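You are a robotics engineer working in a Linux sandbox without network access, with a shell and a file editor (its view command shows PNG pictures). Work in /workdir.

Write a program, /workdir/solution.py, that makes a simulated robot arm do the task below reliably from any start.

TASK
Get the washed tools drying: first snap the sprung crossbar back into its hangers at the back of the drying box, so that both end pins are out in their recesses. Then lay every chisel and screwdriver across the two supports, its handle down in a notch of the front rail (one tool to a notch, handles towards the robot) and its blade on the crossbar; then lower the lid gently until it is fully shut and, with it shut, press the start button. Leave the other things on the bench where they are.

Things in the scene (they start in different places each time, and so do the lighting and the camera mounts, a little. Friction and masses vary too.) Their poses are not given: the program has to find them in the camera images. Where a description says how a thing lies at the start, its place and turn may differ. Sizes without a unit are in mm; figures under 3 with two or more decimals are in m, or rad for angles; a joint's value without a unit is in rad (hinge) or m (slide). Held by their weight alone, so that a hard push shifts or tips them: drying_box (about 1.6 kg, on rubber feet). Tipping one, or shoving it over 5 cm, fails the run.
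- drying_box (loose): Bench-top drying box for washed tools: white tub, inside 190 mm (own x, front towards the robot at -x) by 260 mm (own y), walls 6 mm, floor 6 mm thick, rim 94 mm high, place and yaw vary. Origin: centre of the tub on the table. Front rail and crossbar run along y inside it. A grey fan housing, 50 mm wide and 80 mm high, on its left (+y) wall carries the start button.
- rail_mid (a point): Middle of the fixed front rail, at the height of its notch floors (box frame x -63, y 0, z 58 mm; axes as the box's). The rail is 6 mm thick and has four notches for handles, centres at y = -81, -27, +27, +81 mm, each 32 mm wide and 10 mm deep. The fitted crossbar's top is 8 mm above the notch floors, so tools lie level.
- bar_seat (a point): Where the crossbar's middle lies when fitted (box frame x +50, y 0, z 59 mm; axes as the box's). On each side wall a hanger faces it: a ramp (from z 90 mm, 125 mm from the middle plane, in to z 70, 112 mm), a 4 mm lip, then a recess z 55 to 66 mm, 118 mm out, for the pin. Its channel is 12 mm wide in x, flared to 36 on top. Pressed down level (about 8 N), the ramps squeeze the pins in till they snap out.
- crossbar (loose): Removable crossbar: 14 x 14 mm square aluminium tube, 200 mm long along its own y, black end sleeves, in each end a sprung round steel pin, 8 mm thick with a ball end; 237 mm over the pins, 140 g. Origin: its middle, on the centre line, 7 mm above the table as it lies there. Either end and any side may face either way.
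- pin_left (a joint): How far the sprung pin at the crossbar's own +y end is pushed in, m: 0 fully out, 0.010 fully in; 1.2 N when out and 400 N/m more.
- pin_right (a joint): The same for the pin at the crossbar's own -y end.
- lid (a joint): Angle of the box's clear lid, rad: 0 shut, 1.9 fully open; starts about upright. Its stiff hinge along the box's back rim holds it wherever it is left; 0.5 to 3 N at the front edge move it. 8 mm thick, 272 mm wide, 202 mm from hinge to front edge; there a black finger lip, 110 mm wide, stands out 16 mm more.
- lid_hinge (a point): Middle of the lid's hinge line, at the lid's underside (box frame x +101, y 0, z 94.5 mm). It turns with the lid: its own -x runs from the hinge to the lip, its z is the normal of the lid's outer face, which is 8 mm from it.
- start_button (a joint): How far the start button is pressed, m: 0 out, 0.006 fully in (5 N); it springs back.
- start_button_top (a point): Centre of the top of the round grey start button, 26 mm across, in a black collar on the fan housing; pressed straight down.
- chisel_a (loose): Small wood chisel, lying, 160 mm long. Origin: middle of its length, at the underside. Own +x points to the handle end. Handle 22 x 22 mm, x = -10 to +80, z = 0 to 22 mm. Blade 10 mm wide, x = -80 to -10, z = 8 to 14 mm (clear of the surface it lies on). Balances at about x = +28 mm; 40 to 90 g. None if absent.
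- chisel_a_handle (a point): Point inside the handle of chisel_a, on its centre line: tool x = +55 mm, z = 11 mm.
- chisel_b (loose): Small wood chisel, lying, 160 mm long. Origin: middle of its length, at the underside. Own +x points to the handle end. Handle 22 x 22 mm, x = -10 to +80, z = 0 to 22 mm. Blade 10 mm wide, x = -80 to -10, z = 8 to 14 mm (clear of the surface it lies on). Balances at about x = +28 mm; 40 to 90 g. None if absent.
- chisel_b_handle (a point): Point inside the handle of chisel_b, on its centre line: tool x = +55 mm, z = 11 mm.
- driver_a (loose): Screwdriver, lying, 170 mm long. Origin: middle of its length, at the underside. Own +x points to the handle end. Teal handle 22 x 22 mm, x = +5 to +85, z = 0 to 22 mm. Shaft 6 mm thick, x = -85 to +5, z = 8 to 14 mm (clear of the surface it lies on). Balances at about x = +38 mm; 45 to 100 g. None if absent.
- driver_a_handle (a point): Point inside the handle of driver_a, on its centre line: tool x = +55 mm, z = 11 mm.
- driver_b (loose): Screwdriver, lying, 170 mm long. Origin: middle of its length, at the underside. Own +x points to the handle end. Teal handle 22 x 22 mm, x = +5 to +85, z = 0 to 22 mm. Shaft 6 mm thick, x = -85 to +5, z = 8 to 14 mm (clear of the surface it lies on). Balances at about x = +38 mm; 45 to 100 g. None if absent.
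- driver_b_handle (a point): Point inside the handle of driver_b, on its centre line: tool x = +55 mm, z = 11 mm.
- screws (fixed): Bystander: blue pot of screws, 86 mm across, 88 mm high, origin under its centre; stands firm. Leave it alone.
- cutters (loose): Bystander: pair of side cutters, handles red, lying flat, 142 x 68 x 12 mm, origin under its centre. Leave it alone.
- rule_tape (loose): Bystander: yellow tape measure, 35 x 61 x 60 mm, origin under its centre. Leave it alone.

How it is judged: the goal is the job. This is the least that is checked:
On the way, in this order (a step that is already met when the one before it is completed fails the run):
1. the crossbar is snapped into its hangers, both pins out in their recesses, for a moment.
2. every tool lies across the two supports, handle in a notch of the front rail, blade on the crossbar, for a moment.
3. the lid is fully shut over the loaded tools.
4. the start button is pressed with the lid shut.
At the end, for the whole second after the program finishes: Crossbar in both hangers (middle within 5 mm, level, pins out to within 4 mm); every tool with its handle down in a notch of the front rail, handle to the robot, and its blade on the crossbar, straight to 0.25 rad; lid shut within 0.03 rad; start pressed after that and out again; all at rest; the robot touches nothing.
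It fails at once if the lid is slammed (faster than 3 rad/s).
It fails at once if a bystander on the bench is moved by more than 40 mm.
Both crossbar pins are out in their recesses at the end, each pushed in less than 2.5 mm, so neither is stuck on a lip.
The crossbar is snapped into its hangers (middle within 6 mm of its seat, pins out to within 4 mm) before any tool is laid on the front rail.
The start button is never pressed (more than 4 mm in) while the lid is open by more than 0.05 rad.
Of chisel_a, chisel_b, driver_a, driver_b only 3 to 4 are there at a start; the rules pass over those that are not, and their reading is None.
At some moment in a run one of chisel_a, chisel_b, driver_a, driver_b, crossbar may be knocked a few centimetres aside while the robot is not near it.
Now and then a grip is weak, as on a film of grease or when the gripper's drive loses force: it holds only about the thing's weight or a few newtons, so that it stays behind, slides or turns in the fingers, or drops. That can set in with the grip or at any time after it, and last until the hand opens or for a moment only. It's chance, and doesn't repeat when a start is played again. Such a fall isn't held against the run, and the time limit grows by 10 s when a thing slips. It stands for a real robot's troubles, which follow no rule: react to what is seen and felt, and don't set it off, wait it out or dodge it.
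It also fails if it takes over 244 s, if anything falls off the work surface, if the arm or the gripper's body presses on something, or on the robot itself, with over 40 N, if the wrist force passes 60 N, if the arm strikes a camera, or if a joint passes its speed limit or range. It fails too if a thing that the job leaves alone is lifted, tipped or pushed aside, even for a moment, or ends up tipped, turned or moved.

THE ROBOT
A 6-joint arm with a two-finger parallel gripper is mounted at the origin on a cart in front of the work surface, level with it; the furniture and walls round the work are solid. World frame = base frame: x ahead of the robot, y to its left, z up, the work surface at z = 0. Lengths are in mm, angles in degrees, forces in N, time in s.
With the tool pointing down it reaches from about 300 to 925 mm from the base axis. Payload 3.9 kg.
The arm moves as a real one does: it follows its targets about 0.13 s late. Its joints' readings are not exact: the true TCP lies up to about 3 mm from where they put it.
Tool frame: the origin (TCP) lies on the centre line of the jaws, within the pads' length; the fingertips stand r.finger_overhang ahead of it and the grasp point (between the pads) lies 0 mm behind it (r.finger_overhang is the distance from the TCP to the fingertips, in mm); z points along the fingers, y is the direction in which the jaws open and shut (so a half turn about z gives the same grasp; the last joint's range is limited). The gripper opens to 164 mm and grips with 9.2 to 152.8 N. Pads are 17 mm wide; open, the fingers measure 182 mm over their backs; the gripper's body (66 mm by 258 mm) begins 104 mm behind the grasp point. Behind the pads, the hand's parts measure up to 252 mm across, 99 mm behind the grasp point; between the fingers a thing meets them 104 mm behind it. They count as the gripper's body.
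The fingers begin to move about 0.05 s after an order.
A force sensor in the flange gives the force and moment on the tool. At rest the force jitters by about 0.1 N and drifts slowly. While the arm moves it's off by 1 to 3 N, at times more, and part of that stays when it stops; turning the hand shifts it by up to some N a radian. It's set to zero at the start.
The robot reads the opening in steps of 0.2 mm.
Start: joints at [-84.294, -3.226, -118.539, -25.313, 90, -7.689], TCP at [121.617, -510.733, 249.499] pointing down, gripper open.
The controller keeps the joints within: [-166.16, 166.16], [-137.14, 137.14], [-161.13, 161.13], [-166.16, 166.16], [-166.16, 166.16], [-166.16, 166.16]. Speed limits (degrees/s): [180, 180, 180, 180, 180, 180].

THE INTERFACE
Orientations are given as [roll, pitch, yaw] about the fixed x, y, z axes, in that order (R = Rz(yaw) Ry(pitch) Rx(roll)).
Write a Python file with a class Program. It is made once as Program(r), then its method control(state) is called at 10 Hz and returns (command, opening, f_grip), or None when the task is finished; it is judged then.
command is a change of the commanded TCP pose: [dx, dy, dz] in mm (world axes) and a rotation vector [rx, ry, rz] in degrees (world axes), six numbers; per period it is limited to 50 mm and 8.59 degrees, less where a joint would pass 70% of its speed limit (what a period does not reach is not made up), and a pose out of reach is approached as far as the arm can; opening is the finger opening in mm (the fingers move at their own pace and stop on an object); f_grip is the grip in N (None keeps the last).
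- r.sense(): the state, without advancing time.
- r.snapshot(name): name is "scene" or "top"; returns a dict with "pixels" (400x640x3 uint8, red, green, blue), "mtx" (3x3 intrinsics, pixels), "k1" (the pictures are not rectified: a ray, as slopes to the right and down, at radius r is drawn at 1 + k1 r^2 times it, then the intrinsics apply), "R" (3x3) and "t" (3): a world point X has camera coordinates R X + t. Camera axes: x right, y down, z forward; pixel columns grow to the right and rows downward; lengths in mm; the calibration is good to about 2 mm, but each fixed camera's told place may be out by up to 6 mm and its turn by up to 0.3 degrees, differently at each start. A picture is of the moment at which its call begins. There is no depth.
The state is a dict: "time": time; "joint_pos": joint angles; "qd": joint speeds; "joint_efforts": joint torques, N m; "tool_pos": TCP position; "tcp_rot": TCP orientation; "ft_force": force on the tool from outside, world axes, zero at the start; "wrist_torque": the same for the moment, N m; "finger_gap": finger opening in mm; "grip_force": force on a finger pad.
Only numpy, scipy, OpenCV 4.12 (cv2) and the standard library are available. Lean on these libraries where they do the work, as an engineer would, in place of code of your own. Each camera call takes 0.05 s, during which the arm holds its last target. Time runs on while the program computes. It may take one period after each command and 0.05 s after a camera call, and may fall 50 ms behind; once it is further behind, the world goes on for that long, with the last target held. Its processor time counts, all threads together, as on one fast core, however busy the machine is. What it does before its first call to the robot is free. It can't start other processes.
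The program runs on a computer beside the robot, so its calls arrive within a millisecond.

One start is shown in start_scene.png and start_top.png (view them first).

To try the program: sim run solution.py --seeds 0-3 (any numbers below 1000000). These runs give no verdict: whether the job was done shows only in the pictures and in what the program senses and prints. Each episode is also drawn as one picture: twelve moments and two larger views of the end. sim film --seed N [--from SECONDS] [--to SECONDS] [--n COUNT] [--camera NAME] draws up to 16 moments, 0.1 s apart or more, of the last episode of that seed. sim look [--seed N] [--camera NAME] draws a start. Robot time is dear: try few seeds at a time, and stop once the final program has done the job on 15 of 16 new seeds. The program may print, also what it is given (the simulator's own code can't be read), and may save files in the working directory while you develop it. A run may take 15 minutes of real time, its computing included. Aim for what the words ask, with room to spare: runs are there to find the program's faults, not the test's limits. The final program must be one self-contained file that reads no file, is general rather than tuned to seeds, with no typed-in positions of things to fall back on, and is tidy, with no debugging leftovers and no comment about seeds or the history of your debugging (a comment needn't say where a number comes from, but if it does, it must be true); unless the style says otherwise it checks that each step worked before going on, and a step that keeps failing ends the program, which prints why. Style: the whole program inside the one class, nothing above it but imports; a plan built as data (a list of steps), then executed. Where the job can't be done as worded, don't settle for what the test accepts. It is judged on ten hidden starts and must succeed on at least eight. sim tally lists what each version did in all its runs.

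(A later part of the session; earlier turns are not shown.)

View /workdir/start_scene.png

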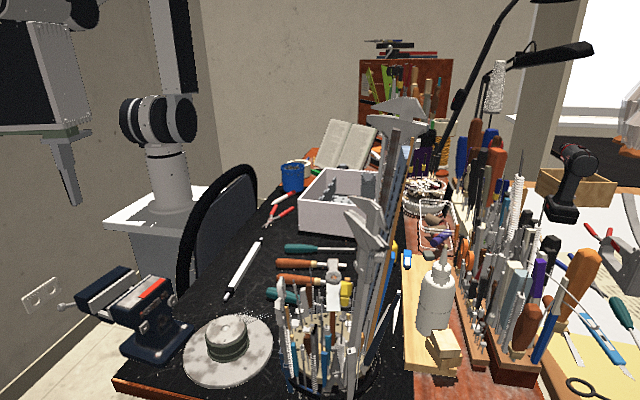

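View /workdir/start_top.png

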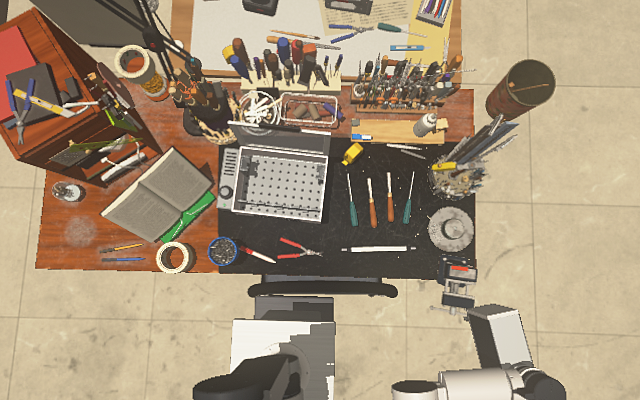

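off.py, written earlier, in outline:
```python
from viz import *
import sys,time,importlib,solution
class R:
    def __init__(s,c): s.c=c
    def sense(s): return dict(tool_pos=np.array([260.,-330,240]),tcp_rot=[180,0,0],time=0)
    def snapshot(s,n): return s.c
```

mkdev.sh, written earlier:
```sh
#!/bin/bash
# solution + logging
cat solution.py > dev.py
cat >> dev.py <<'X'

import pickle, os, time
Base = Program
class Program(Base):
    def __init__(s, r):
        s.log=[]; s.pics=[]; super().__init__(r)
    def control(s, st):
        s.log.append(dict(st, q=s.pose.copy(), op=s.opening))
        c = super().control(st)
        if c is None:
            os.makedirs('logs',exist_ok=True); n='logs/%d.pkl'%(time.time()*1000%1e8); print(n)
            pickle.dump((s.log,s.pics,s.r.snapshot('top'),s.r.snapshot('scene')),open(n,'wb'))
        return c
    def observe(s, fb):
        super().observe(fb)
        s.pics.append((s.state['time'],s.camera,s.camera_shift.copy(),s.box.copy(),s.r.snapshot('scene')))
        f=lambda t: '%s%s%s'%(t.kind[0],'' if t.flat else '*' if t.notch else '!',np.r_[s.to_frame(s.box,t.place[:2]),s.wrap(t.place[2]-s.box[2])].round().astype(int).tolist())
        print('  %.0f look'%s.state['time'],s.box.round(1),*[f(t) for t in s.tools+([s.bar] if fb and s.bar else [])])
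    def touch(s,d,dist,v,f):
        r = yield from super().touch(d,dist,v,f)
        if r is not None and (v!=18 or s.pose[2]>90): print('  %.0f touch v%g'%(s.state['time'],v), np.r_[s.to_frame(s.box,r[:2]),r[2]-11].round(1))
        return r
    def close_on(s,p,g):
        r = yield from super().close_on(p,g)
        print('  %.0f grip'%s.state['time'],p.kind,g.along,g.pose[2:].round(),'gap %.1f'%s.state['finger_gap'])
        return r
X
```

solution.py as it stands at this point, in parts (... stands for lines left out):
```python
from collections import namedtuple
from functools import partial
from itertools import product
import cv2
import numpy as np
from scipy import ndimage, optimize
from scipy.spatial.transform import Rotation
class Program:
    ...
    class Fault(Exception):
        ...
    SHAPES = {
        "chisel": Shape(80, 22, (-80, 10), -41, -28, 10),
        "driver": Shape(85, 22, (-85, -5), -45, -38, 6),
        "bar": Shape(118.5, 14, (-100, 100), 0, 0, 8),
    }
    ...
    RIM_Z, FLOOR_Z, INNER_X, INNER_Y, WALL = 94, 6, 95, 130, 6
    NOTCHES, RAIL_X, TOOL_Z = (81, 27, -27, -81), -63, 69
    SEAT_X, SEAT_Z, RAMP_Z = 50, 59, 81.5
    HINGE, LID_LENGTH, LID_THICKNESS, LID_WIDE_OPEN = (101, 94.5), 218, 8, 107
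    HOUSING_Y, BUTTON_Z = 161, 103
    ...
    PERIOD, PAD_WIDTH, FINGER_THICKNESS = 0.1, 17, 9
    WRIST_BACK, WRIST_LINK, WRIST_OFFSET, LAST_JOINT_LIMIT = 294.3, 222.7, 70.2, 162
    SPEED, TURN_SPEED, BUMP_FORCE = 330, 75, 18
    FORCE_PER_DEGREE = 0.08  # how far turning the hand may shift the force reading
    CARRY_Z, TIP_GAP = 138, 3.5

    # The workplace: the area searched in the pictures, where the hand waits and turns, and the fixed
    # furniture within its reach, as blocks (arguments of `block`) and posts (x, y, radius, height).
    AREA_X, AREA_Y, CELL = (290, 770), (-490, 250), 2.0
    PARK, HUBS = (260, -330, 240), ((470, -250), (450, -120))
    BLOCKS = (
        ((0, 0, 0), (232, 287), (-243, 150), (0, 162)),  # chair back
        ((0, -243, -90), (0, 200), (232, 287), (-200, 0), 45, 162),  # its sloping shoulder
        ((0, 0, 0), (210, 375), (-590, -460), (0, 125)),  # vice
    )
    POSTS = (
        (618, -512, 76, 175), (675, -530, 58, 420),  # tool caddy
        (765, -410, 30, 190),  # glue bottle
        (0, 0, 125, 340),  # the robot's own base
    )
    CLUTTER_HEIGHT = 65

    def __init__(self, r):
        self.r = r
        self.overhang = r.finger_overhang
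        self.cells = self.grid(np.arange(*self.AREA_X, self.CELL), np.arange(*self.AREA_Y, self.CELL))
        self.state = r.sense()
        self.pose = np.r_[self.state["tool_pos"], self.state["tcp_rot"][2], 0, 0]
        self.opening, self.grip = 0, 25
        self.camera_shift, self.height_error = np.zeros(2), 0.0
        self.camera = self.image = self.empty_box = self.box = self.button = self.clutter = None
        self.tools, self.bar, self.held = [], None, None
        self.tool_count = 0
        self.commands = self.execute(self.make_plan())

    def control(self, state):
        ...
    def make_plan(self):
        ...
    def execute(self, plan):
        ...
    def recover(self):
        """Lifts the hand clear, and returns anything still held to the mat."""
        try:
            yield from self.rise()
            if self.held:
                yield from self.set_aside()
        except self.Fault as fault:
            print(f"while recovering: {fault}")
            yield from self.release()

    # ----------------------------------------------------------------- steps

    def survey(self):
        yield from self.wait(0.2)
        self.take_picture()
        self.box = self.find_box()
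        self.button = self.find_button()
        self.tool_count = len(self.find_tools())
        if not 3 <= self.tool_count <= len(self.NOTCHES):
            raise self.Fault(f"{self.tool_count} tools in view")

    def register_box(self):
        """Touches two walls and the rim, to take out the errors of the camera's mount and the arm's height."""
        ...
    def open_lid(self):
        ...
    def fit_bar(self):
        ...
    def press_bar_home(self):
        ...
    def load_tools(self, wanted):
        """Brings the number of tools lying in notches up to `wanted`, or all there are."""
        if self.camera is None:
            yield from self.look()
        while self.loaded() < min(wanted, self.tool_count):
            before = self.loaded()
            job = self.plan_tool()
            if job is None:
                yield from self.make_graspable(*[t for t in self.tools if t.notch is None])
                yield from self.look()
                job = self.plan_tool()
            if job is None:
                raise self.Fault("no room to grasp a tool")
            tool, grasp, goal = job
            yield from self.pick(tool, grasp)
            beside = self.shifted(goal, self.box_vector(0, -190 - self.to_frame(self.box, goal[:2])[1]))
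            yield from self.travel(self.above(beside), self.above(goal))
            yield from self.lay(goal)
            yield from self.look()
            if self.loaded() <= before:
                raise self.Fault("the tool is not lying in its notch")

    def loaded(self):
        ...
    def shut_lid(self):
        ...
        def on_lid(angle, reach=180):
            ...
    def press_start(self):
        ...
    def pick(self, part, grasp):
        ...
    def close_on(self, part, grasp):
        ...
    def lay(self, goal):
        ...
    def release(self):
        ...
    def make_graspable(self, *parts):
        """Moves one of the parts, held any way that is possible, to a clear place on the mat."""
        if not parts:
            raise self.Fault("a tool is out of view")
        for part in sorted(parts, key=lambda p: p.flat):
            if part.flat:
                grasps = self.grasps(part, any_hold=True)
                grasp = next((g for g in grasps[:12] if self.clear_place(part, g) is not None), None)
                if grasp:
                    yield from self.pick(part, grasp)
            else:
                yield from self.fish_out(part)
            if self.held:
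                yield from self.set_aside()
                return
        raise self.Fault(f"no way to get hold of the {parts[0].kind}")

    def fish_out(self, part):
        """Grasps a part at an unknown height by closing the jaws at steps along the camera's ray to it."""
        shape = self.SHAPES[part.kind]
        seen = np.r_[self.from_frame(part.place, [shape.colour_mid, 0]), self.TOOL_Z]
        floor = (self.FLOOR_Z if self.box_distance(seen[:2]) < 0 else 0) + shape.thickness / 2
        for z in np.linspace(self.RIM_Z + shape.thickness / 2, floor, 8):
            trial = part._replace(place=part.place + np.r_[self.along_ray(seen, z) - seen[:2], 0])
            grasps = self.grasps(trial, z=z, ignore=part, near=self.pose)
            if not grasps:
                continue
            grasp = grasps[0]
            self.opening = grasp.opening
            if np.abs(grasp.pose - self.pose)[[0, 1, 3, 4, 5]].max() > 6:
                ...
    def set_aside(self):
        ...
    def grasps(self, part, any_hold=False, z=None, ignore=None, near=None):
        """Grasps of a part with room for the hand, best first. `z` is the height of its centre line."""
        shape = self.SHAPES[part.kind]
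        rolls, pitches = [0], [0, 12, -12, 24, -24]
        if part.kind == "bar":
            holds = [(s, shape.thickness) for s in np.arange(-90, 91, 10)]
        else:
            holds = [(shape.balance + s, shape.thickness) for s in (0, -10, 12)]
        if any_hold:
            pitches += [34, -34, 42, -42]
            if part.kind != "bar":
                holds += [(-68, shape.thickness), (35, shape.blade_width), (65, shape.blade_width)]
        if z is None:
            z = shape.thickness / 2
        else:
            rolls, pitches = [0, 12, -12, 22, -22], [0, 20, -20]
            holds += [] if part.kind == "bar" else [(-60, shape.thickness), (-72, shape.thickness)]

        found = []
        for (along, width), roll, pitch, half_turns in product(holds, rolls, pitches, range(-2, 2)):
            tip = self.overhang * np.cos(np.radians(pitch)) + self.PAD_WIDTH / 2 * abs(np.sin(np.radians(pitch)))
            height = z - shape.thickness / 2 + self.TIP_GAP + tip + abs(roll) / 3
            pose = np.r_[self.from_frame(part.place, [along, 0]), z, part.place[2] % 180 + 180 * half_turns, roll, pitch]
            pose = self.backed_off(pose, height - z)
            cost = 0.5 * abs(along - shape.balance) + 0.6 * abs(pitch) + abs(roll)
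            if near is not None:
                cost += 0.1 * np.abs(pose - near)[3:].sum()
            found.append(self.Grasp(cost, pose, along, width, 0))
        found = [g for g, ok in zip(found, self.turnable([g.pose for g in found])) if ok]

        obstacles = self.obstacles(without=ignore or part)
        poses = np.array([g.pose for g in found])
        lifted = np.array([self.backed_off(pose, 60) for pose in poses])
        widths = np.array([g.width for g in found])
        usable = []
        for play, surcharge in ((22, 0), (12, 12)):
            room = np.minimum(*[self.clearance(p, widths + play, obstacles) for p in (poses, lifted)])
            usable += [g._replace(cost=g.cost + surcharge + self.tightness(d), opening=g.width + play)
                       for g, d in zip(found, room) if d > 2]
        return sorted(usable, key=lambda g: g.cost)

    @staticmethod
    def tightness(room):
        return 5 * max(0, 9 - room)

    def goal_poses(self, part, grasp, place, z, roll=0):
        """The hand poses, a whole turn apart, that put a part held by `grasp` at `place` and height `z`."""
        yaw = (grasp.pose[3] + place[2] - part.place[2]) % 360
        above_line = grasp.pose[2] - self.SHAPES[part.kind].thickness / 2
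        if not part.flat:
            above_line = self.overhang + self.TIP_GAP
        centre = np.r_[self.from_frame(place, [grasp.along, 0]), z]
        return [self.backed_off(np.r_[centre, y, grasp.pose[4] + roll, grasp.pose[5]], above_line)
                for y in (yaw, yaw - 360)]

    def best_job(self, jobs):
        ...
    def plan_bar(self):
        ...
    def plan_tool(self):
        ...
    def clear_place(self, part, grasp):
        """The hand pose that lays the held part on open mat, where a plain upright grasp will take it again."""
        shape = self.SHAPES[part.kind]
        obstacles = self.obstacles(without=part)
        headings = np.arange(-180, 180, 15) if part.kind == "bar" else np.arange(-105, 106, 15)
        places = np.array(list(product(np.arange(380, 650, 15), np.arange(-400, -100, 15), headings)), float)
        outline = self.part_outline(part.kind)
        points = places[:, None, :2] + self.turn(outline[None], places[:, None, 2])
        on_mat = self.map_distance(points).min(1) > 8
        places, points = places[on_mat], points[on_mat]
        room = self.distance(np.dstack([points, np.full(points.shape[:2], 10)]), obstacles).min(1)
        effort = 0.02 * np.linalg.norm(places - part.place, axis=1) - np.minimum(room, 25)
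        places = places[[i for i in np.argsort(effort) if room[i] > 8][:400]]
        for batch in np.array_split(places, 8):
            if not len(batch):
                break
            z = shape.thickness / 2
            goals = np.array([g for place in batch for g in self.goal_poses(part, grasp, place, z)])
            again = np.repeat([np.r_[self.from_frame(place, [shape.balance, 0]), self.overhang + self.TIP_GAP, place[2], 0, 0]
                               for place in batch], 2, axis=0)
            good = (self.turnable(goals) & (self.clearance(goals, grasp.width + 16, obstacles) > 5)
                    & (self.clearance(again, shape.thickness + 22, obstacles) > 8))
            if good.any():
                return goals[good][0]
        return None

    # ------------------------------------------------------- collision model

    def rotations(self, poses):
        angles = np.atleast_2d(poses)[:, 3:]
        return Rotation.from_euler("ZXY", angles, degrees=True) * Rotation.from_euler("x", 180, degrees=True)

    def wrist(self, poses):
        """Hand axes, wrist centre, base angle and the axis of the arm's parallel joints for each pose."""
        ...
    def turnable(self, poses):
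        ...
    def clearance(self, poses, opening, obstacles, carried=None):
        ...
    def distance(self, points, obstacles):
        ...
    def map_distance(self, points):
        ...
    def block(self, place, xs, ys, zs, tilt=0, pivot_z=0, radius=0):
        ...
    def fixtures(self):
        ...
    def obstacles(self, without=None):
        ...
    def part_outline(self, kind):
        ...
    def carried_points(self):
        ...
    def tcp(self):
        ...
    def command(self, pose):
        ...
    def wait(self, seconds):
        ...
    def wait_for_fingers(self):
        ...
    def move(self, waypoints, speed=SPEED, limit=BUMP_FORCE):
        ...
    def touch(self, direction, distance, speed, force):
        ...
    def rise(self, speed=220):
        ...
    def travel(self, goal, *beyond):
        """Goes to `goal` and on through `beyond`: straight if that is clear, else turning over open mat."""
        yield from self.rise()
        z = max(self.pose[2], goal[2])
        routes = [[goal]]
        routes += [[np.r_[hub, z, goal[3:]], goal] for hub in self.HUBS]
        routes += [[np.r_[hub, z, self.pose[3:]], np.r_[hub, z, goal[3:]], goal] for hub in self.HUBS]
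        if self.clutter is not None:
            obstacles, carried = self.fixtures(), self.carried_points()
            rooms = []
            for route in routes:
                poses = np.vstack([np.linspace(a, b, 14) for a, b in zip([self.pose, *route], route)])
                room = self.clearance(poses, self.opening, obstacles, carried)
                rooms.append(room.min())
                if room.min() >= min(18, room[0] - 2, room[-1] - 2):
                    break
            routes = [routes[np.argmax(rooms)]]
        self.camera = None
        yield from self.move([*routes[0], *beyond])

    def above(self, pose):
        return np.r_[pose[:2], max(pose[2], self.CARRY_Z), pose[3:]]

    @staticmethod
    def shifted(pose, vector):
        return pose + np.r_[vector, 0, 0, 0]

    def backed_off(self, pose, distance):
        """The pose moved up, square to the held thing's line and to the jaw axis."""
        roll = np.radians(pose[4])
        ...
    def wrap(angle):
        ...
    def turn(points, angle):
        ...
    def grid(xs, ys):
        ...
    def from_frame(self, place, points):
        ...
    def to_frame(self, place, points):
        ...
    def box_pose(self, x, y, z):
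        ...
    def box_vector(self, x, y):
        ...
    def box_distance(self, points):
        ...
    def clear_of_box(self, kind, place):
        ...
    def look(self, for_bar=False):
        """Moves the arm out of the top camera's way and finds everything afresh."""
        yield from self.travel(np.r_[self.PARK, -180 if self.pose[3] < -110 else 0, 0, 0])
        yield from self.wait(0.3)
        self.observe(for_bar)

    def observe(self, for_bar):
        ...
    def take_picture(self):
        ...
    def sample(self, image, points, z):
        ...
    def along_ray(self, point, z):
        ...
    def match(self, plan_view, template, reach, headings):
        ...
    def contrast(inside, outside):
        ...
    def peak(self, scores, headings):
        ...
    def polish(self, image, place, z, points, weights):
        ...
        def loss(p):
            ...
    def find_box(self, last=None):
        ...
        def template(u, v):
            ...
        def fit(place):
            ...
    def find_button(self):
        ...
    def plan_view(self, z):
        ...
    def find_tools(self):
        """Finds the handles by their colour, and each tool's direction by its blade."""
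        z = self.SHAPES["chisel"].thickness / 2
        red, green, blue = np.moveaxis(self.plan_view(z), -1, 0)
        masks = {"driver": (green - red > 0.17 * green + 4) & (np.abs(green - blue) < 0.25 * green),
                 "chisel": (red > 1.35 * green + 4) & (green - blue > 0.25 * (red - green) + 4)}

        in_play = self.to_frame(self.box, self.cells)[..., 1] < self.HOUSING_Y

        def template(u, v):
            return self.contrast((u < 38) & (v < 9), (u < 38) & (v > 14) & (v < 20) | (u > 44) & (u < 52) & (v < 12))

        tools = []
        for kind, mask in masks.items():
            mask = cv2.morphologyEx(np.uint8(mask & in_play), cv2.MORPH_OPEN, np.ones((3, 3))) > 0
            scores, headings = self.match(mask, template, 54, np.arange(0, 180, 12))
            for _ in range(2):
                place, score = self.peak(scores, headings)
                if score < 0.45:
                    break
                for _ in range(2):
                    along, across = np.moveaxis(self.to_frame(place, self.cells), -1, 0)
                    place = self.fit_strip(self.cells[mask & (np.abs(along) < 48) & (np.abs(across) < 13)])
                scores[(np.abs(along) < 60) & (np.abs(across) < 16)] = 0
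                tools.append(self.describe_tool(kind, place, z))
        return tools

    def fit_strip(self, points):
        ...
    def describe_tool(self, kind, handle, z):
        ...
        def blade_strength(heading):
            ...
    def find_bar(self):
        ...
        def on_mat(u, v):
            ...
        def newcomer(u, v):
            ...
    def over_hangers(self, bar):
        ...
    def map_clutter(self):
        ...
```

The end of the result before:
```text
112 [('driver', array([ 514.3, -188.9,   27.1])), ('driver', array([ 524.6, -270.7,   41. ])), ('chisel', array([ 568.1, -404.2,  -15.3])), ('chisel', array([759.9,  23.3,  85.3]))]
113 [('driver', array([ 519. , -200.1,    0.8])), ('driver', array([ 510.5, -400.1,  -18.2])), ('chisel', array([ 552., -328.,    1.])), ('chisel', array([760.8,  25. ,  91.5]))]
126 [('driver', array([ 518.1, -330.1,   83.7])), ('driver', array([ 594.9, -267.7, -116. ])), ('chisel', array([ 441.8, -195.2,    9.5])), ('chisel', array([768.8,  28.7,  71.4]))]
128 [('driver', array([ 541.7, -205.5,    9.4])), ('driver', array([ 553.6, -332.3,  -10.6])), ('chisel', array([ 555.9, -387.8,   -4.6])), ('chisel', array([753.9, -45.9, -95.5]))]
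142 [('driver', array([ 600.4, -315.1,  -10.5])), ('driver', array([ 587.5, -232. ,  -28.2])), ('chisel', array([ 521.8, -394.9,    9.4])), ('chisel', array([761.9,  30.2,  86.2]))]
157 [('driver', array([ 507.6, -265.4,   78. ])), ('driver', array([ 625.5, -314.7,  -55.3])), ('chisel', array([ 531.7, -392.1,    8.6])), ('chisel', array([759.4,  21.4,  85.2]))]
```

```bash
cd /workdir; cat > ed.py <<'E'
s=open('solution.py').read()
def rep(a,b):
    global s
    assert s.count(a)==1,a
    s=s.replace(a,b)
def between(a,b,new):
    global s
    i=s.index(a); j=s.index(b,i); s=s[:i]+new+s[j:]
def done(): open('solution.py','w').write(s)
E
python3 - <<'E'
from ed import *
rep("in_play = self.to_frame(self.box, self.cells)[..., 1] < self.HOUSING_Y","in_play = (self.to_frame(self.box, self.cells)[..., 1] < self.HOUSING_Y) & (self.cells[..., 0] < self.MAT_BACK)")
rep("AREA_X, AREA_Y, CELL = (290, 770), (-490, 250), 2.0","AREA_X, AREA_Y, MAT_BACK, CELL = (290, 770), (-490, 250), 720, 2.0")
rep('''                yield from self.set_aside()
                return
        raise self.Fault(f"no way to get hold of the {parts[0].kind}")
''','''                yield from self.set_aside()
                return
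        for part in parts:
            push = self.plan_push(part)
            if push:
                yield from self.nudge(*push)
                return
        raise self.Fault(f"no way to get hold of the {parts[0].kind}")

    def nudge(self, start, end):
        self.opening = 0
        yield from self.travel(self.above(start))
        yield from self.wait_for_fingers()
        yield from self.move([self.backed_off(start, 24)], 100, limit=7)
        yield from self.move([start], 20, limit=6)
        yield from self.move([end], 35, limit=9)
        yield from self.rise(100)
''')
rep('''    # ------------------------------------------------------- collision model
''','''    def plan_push(self, part):
        """Start and end of a sideways push, with shut fingers, that leaves a part where it can be grasped."""
        shape = self.SHAPES[part.kind]
        floor = 0 if part.flat else self.FLOOR_Z
        place = part.place.copy()
        if not part.flat:
            place[:2] = self.along_ray(np.r_[place[:2], self.TOOL_Z], floor + shape.thickness / 2)
        obstacles = self.obstacles(without=part)
        stand_off = shape.thickness / 2 + self.FINGER_THICKNESS + 2
        for distance, end, side in product((25, 45, 65), (0, -1, 1), (-1, 1)):
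            # Pushed at its balance a rod slides; pushed near one end it turns about a point in the other half.
            along, pivot = shape.balance + end * shape.half_length * np.array([0.5, -0.45])
            angle = np.degrees(np.arctan(side * distance / (along - pivot))) if end else 0
            slide = [pivot, 0] - self.turn([pivot, 0], angle) if end else [0, side * distance]
            after = part._replace(place=np.r_[self.from_frame(place, slide), place[2] + angle])
            outline = self.from_frame(after.place, self.part_outline(part.kind))
            if self.distance(np.c_[outline, np.full(len(outline), floor + 8)], obstacles).min() < 3:
                continue
            line = self.from_frame(place, np.linspace([along, -side * (stand_off + 7)], [along, side * (distance - stand_off)], 5))
            for yaw, pitch in product(place[2] % 90 - np.array([0, 90]), (0, 20, -20)):
                poses = np.array([np.r_[point, floor + self.grasp_height(pitch), yaw, 0, pitch] for point in line])
                if self.turnable(poses).all() and self.clearance(poses, 0, obstacles).min() > 4:
                    z = None if part.flat else floor + shape.thickness / 2
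                    if self.grasps(after, any_hold=not part.flat or part.kind != "bar", z=z, ignore=part):
                        return poses[0], poses[-1]
                    break
        return None

    # ------------------------------------------------------- collision model
''')
rep('''            tip = self.overhang * np.cos(np.radians(pitch)) + self.PAD_WIDTH / 2 * abs(np.sin(np.radians(pitch)))
            height = z - shape.thickness / 2 + self.TIP_GAP + tip + abs(roll) / 3
''','''            height = z - shape.thickness / 2 + self.grasp_height(pitch) + abs(roll) / 3
''')
rep('''    @staticmethod
    def tightness''','''    def grasp_height(self, pitch):
        """Height of the TCP over a surface that the fingertips' lowest edge just clears."""
        pitch = np.radians(abs(pitch))
        return self.TIP_GAP + self.overhang * np.cos(pitch) + self.PAD_WIDTH / 2 * np.sin(pitch)

    @staticmethod
    def tightness''')
rep("above_line = self.overhang + self.TIP_GAP","above_line = self.grasp_height(grasp.pose[5]) - 4")
rep("self.overhang + self.TIP_GAP, place[2]","self.grasp_height(0), place[2]")
done()
E
python3 - <<'E'
from off import *
p=solution.Program(R(load(8)['top'])); p.take_picture(); p.box=p.find_box(); p.observe(True)
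for h in (60,75,90):
  print(h)
  for x in range(410,310,-20):
    s=''
    for y in range(-170,-360,-25):
        p.bar=p.Part('bar',np.array([x,y,h],float),True,None); j=p.plan_bar()
        s+='%5s'%(j[0].along if j else 'R' if any(p.clear_place(p.bar,g) is not None for g in p.grasps(p.bar,any_hold=True)[:12]) else 'P' if p.plan_push(p.bar) else '.')
    print(x,s)
p.observe(False); p.tools=[]
print('tools near the right edge')
for h in (0,180,30,-30,150):
  for y in (-400,-420,-440):
    s=''
    for x in range(440,640,25):
        t=p.Part('driver',np.array([x,y,h],float),True,None); p.tools=[t]
        s+='%3s'%('D' if p.plan_tool() else 'R' if any(p.clear_place(t,g) is not None for g in p.grasps(t,any_hold=True)[:12]) else 'P' if p.plan_push(t) else '.')
    print(h,y,s)
sc=[]
for n in [*range(12),*range(100,160)]:
    p=solution.Program(R(load(n)['top'])); p.take_picture(); p.box=p.find_box(); pk=p.peak
    def f(a,b): r=pk(a,b); sc.append(r[1]); return r
    p.peak=f; p.find_tools()
print(np.sort(sc)[[*range(0,288,1)]].round(2).tolist()[15:50])
E
```

```text
60
410     0   40   10   10  -10    0  -10    0
390    20   40   50   30   30   30   30  -10
370     R   60   60   80   60   70  -30  -10
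350     .    .    P    P    R    R  -20    0
330     .    .    .    .    .    .    .  -10
75
410     P   10   60   20   40  -30  -20    0
390     P    P  -90  -80  -50  -30    0    0
370     .    P  -90  -70  -50  -30    0    0
350     .    .  -80  -60  -40  -20    0    0
330     .    .    .    .    .    0  -10   10
90
410     .  -80  -70  -60  -40  -10  -30  -10
390     P  -90  -70  -40  -20    0    0    0
370     .  -90  -70  -40  -20    0    0    0
350     .  -90  -70  -40  -20    0    0    0
330     .  -80  -60  -40  -40  -10    0    0
tools near the right edge
0 -400   D  D  D  D  D  D  R  R
0 -420   D  D  D  D  D  D  R  R
0 -440   R  R  R  .  .  D  R  .
180 -400   D  D  D  D  R  R  R  R
180 -420   D  D  D  D  R  R  R  R
180 -440   .  .  D  D  R  R  R  .
30 -400   D  D  P  .  P  P  P  .
30 -420   R  R  .  .  .  .  .  .
30 -440   R  .  .  .  .  .  .  .
-30 -400   R  D  D  D  D  D  D  D
-30 -420   .  D  D  D  D  D  D  D
-30 -440   .  .  R  D  D  D  D  R
150 -400   R  R  R  R  R  R  R  R
150 -420   .  R  R  R  R  R  R  R
150 -440   .  .  R  R  R  R  R  R
[0.25, 0.25, 0.25, 0.25, 0.25999999046325684, 0.25999999046325684, 0.25999999046325684, 0.25999999046325684, 0.25999999046325684, 0.25999999046325684, 0.25999999046325684, 0.25999999046325684, 0.25999999046325684, 0.27000001072883606, 0.46000000834465027, 0.8500000238418579, 0.8700000047683716, 0.8799999952316284, 0.8899999856948853, 0.8999999761581421, 0.8999999761581421, 0.9100000262260437, 0.9100000262260437, 0.9100000262260437, 0.9200000166893005, 0.9200000166893005, 0.9200000166893005, 0.9200000166893005, 0.9200000166893005, 0.9200000166893005, 0.9200000166893005, 0.9200000166893005, 0.9200000166893005, 0.9200000166893005, 0.9200000166893005]
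```

```bash
cd /workdir; python3 - <<'E'
from ed import *
rep('''            if part.kind != "bar":
                holds += [(-68''','''            if part.kind != "bar":
                rolls += [16, -16, 28, -28]
                holds += [(-68''')
rep("abs(pitch) + abs(roll)\n","abs(pitch) + 2 * abs(roll)\n")
rep("(618, -512, 76, 175)","(618, -512, 76, 160)")
rep("        for (along, width), roll, pitch, half_turns in product(holds, rolls, pitches, range(-2, 2)):\n","        for (along, width), roll, pitch, half_turns in product(holds, rolls, pitches, range(-2, 2)):\n            if abs(roll) > width or np.hypot(roll, pitch) > 42:\n                continue\n".replace("abs(roll) > width","abs(roll) > 1.6 * width"))
done()
E
python3 - <<'E'
from off import *
p=solution.Program(R(load(8)['top'])); p.take_picture(); p.box=p.find_box(); p.observe(False)
for h in (0,15,30,180,-165):
  for y in (-400,-420,-440):
    s=''
    for x in range(440,640,25):
        t=p.Part('driver',np.array([x,y,h],float),True,None); p.tools=[t]; t0=time.time()
        s+='%3s'%('D' if p.plan_tool() else 'R' if any(p.clear_place(t,g) is not None for g in p.grasps(t,any_hold=True)[:12]) else 'P' if p.plan_push(t) else '.')
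    print(h,y,s,round(time.time()-t0,1))
for n in [*range(12),*range(100,160)]:
    p=solution.Program(R(load(n)['top'])); p.take_picture(); p.box=p.find_box(); pk=p.peak
    def f(a,b):
        r=pk(a,b)
        if .3<r[1]<.88: print(n,r)
        return r
    p.peak=f; p.find_tools()
E
cat > inj.txt <<'E'

Logged = Program
class Program(Logged):
    """test rig: lets go of the held part at chosen points on the way in"""
    DROPS = __DROPS__
    def __init__(s, r):
        super().__init__(r); s.drops=list(s.DROPS); s.loose=0; s.lifted=False
    def control(s, st):
        c = super().control(st)
        if c is None: return c
        if s.held and s.drops and s.pose[2]>130 and s.held[0].flat and (s.held[0].kind=='bar')==(s.drops[0][0]=='bar'):
            y=s.to_frame(s.box,s.tcp()[:2])[1]
            if y>s.drops[0][1]: print('  INJECT',s.drops.pop(0),round(y)); s.loose=3
        if s.loose: s.loose-=1; return c[0],45,c[2]
        return c
E
./mkdev.sh; (cat dev.py; sed "s/__DROPS__/[('bar',-110),('tool',-60),('tool',-150)]/" inj.txt) > inj.py; sim run inj.py --seeds 24-25
```

```text
0 -400   D  D  D  D  D  D  R  R 0.1
0 -420   D  D  D  D  D  D  R  R 0.1
0 -440   R  R  R  .  R  D  R  . 0.1
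15 -400   D  D  D  D  D  R  R  R 0.1
15 -420   R  R  R  R  D  R  R  . 0.1
15 -440   R  R  R  .  .  .  .  . 0.1
30 -400   D  D  R  R  P  P  R  R 0.1
30 -420   R  R  .  .  .  .  .  . 0.1
30 -440   R  .  .  .  .  .  .  . 0.1
180 -400   D  D  D  D  R  R  R  R 0.1
180 -420   D  D  D  D  R  R  R  R 0.1
180 -440   R  R  D  D  R  R  R  . 0.1
-165 -400   D  D  D  R  R  R  R  R 0.1
-165 -420   D  D  D  R  R  R  R  R 0.1
-165 -440   R  D  D  .  .  .  .  . 0.1
112 (array([300., 222.,   0.]), np.float32(0.45645648))
122 (array([ 616., -266.,   12.]), np.float32(0.8680352))
134 (array([ 568., -172.,    0.]), np.float32(0.8768769))
135 (array([ 582., -182.,   24.]), np.float32(0.8542274))
seed 24: stopped at 32.68 s: the program stopped with an error, or used up its computing time (32.68 s, 1.53 s of it while the program computed)
  peaks (forces smoothed over 0.04 s; joint_speed as a share of its limit): {'wrist_N': 11.51, 'joint_speed': 0.64}
  printed:
    Traceback (most recent call last):
      File "/workdir/inj.py", line 994, in control
        c = super().control(st)
      File "/workdir/inj.py", line 968, in control
        c = super().control(st)
      File "/workdir/inj.py", line 80, in control
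        return next(self.commands, None)
      File "/workdir/inj.py", line 100, in execute
        yield from step.action()
      File "/workdir/inj.py", line 180, in fit_bar
        yield from self.make_graspable(self.bar)
      File "/workdir/inj.py", line 309, in make_graspable
        yield from self.fish_out(part)
      File "/workdir/inj.py", line 335, in fish_out
        trial = part._replace(place=part.place + np.r_[self.along_ray(seen, z) - seen[:2], 0])
                                                       ~~~~~~~~~~~~~~^^^^^^^^^
      File "/workdir/inj.py", line 781, in along_ray
        eye = -self.camera["R"].T @ self.camera["t"] + np.r_[self.camera_shift, 0]
               ~~~~~~~~~~~^^^^^
    TypeError: 'NoneType' object is not subscriptable
      6 touch v10 [ -69.5 -128.6   82.5]
      9 touch v10 [-80.1 -84.4  82.7]
      12 touch v4 [-97.9 -81.5  95.8]
      18 look [5.33e+02 2.40e+01 2.00e-01] d[-42, -400, -10] d[-71, -208, 169] c[54, -333, -19] b[-181, -327, 74]
      22 grip bar -10 [  17. -106.    0.   24.] gap 13.0
      INJECT ('bar', -110) -105
    25 s, fit the crossbar: the bar slipped out of the fingers
      28 look [5.329e+02 2.410e+01 2.000e-01] d[-34, -462, -15] d[-71, -208, 169] c[55, -333, -19] b![19, -14, 84]
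      33 grip bar 0 [112.  84. -12.   0.] gap 36.0
seed 25: stopped at 30.97 s: the program stopped with an error, or used up its computing time (30.97 s, 1.62 s of it while the program computed)
  peaks (forces smoothed over 0.04 s; joint_speed as a share of its limit): {'wrist_N': 11.28, 'joint_speed': 0.6}
  printed:
    Traceback (most recent call last):
      File "/workdir/inj.py", line 994, in control
        c = super().control(st)
      File "/workdir/inj.py", line 968, in control
        c = super().control(st)
      File "/workdir/inj.py", line 80, in control
        return next(self.commands, None)
      File "/workdir/inj.py", line 100, in execute
        yield from step.action()
      File "/workdir/inj.py", line 180, in fit_bar
        yield from self.make_graspable(self.bar)
      File "/workdir/inj.py", line 309, in make_graspable
        yield from self.fish_out(part)
      File "/workdir/inj.py", line 335, in fish_out
        trial = part._replace(place=part.place + np.r_[self.along_ray(seen, z) - seen[:2], 0])
                                                       ~~~~~~~~~~~~~~^^^^^^^^^
      File "/workdir/inj.py", line 781, in along_ray
        eye = -self.camera["R"].T @ self.camera["t"] + np.r_[self.camera_shift, 0]
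               ~~~~~~~~~~~^^^^^
    TypeError: 'NoneType' object is not subscriptable
      5 touch v10 [ -69.4 -118.5   82.5]
      8 touch v10 [-79.  -84.3  82.7]
      11 touch v4 [-97.9 -81.4  95.8]
      16 look [536.9  24.   -1.9] d[55, -408, 1] d[-46, -207, 170] c[24, -277, -1] b[-64, -354, 177]
      20 grip bar 0 [14. -5.  0.  0.] gap 13.5
      INJECT ('bar', -110) -103
    23 s, fit the crossbar: the bar slipped out of the fingers
      26 look [536.8  24.   -1.8] d[56, -409, 0] d[-46, -207, 170] c[24, -277, -1] b![35, -1, 98]
      31 grip bar 0 [112. -84.  12.   0.] gap 36.0
seed 24 drawn, picture: /workdir/pics/film_22_24.png
seed 25 drawn, picture: /workdir/pics/film_22_25.png
2 run
```

```bash
cd /workdir; python3 - <<'E'
from ed import *
rep("        if self.camera is None:\n            yield from self.look()","        if not self.just_looked:\n            yield from self.look()")
rep("        self.camera = None\n        yield","        self.just_looked = False\n        yield")
rep("        self.observe(for_bar)\n","        self.observe(for_bar)\n        self.just_looked = True\n")
rep("        self.tool_count = 0\n","        self.tool_count, self.just_looked = 0, False\n")
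rep('''        """Lifts the hand clear, and returns anything still held to the mat."""
''','''        """Lifts the hand clear, and returns anything still held to the mat."""
        self.just_looked = False
''')
rep("if score < 0.45:","if score < 0.55:")
rep("[..., 1] < self.HOUSING_Y) &","[..., 1] < self.INNER_Y + 15) &")
done()
E
./mkdev.sh; (cat dev.py; sed "s/__DROPS__/[('bar',-110),('tool',-60),('tool',-150)]/" inj.txt) > inj.py; sim run inj.py --seeds 24-25
```

```text
seed 24: stopped at 51.14 s: the arm or the gripper's body pressed on something with over 40 N (gripper body/arm wrist3 on drying_box_c1) (51.14 s, 2.06 s of it while the program computed)
  peaks (forces smoothed over 0.04 s; joint_speed as a share of its limit): {'wrist_N': 42.17, 'joint_speed': 0.64}
  printed:
      6 touch v10 [ -69.5 -128.6   82.5]
      9 touch v10 [-80.1 -84.4  82.7]
      12 touch v4 [-97.9 -81.5  95.8]
      18 look [5.329e+02 2.390e+01 2.000e-01] d[-42, -400, -10] d[-71, -208, 169] c[54, -333, -19] b[-181, -327, 74]
      22 grip bar -10 [  17. -106.    0.   24.] gap 13.0
      INJECT ('bar', -110) -105
    25 s, fit the crossbar: the bar slipped out of the fingers
      28 look [5.329e+02 2.400e+01 2.000e-01] d[-34, -462, -15] d[-71, -208, 169] c[54, -333, -19] b![21, -16, 84]
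      33 grip bar 0 [112.  84. -12.   0.] gap 36.0
      35 grip bar 0 [100.  84. -12.   0.] gap 36.0
      37 grip bar 0 [ 87.  84. -12.   0.] gap 36.0
      41 grip bar -30 [ 75.  84. -12.   0.] gap 36.0
      46 grip bar 0 [ 64.  84. -22.   0.] gap 36.0
      48 grip bar 0 [ 52.  84. -22.   0.] gap 36.0
      50 grip bar 0 [ 39.  84. -22.   0.] gap 36.0
seed 25: ran (190.35 s, 5.4 s of it while the program computed)
  peaks (forces smoothed over 0.04 s; joint_speed as a share of its limit): {'wrist_N': 18.08, 'joint_speed': 0.64}
  printed:
      5 touch v10 [ -69.4 -118.5   82.5]
      8 touch v10 [-79.  -84.3  82.7]
      11 touch v4 [-97.9 -81.4  95.8]
      16 look [536.8  23.9  -1.8] d[55, -409, 0] d[-46, -207, 170] c[24, -277, -1] b[-64, -354, 177]
      20 grip bar 0 [14. -5.  0.  0.] gap 13.5
      INJECT ('bar', -110) -103
    23 s, fit the crossbar: the bar slipped out of the fingers
      26 look [536.8  23.9  -1.8] d[56, -408, 1] d[-46, -207, 170] c[24, -277, -1] b![35, -1, 98]
      31 grip bar 0 [112. -84.  12.   0.] gap 36.0
      35 grip bar 0 [102. -84.  12. -20.] gap 36.0
      39 grip bar 0 [ 90. -84.  22.   0.] gap 36.0
      41 grip bar 0 [ 77. -84.  22.   0.] gap 36.0
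      43 grip bar 0 [ 64. -84.  22.   0.] gap 36.0
      45 grip bar 0 [ 52. -84.  22.   0.] gap 36.0
      50 grip bar 60 [ 41. -84.  22. -20.] gap 36.0
      61 look [536.8  23.9  -1.8] d[55, -409, 0] d[-46, -207, 170] c[24, -277, -1] b![-12, -12, 118]
    61 s, fit the crossbar: no room to grasp the crossbar
      62 look [536.8  23.9  -1.8] d[55, -409, 0] d[-46, -207, 170] c[24, -277, -1] b![-12, -12, 118]
      67 grip bar 0 [108. -64.   0.   0.] gap 36.0
      69 grip bar 0 [ 96. -64.   0.   0.] gap 36.0
      72 grip bar 0 [ 83. -64.   0.   0.] gap 36.0
      76 grip bar 10 [ 71. -64.   0.   0.] gap 36.0
      80 grip bar 20 [ 58. -64.   0.   0.] gap 36.0
      85 grip bar 0 [ 48. -64.   0. -20.] gap 36.0
      87 grip bar 0 [ 35. -64.   0. -20.] gap 36.0
      92 grip bar 10 [ 23. -64.   0. -20.] gap 13.2
      102 look [535.9  23.7  -1.8] d[57, -408, 1] d[-46, -207, 170] c[25, -277, -1] b[-84, -306, 153]
      105 grip bar 0 [ 14. -29.   0.   0.] gap 13.5
      120 touch v5 [51.5 -0.1 65.8]
      122 look [535.9  23.6  -1.8] d[57, -409, 0] d[-46, -207, 170] c[25, -276, -1]
      126 grip chisel -28 [14. -3.  0.  0.] gap 21.5
      INJECT ('tool', -60) -41
      INJECT ('tool', -150) -9
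    129 s, load tool 1: the chisel slipped out of the fingers
      131 look [535.9  23.6  -1.8] d[57, -409, 0] d[-46, -206, 169] c*[3, 37, 6]
      135 grip driver -38 [ 17.  -1.   0. -24.] gap 21.0
      144 look [535.9  23.8  -1.7] d[-46, -206, 169] d*[-2, 80, 0] c*[3, 37, 6]
      148 grip driver -38 [ 14. -12.   0.   0.] gap 21.0
      157 look [535.8  23.7  -1.7] d[-42, -244, 107] d*[-2, 80, 0] c*[3, 37, 6]
      161 grip driver -38 [ 14. 105.   0.   0.] gap 21.0
      170 look [535.8  23.7  -1.7] d*[1, -27, 0] d*[-1, 80, 0] c*[4, 37, 6]
      180 touch v3 [-70.1  -0.5 102.5]
      184 touch v5 [-43.9 160.6 101.8]
      188 touch v3.5 [-43.8 160.7  96.1]
    Finished after 189 s.
    logs/25321370.pkl
seed 24 drawn, picture: /workdir/pics/film_24_24.png
seed 25 drawn, picture: /workdir/pics/film_24_25.png
2 run
```

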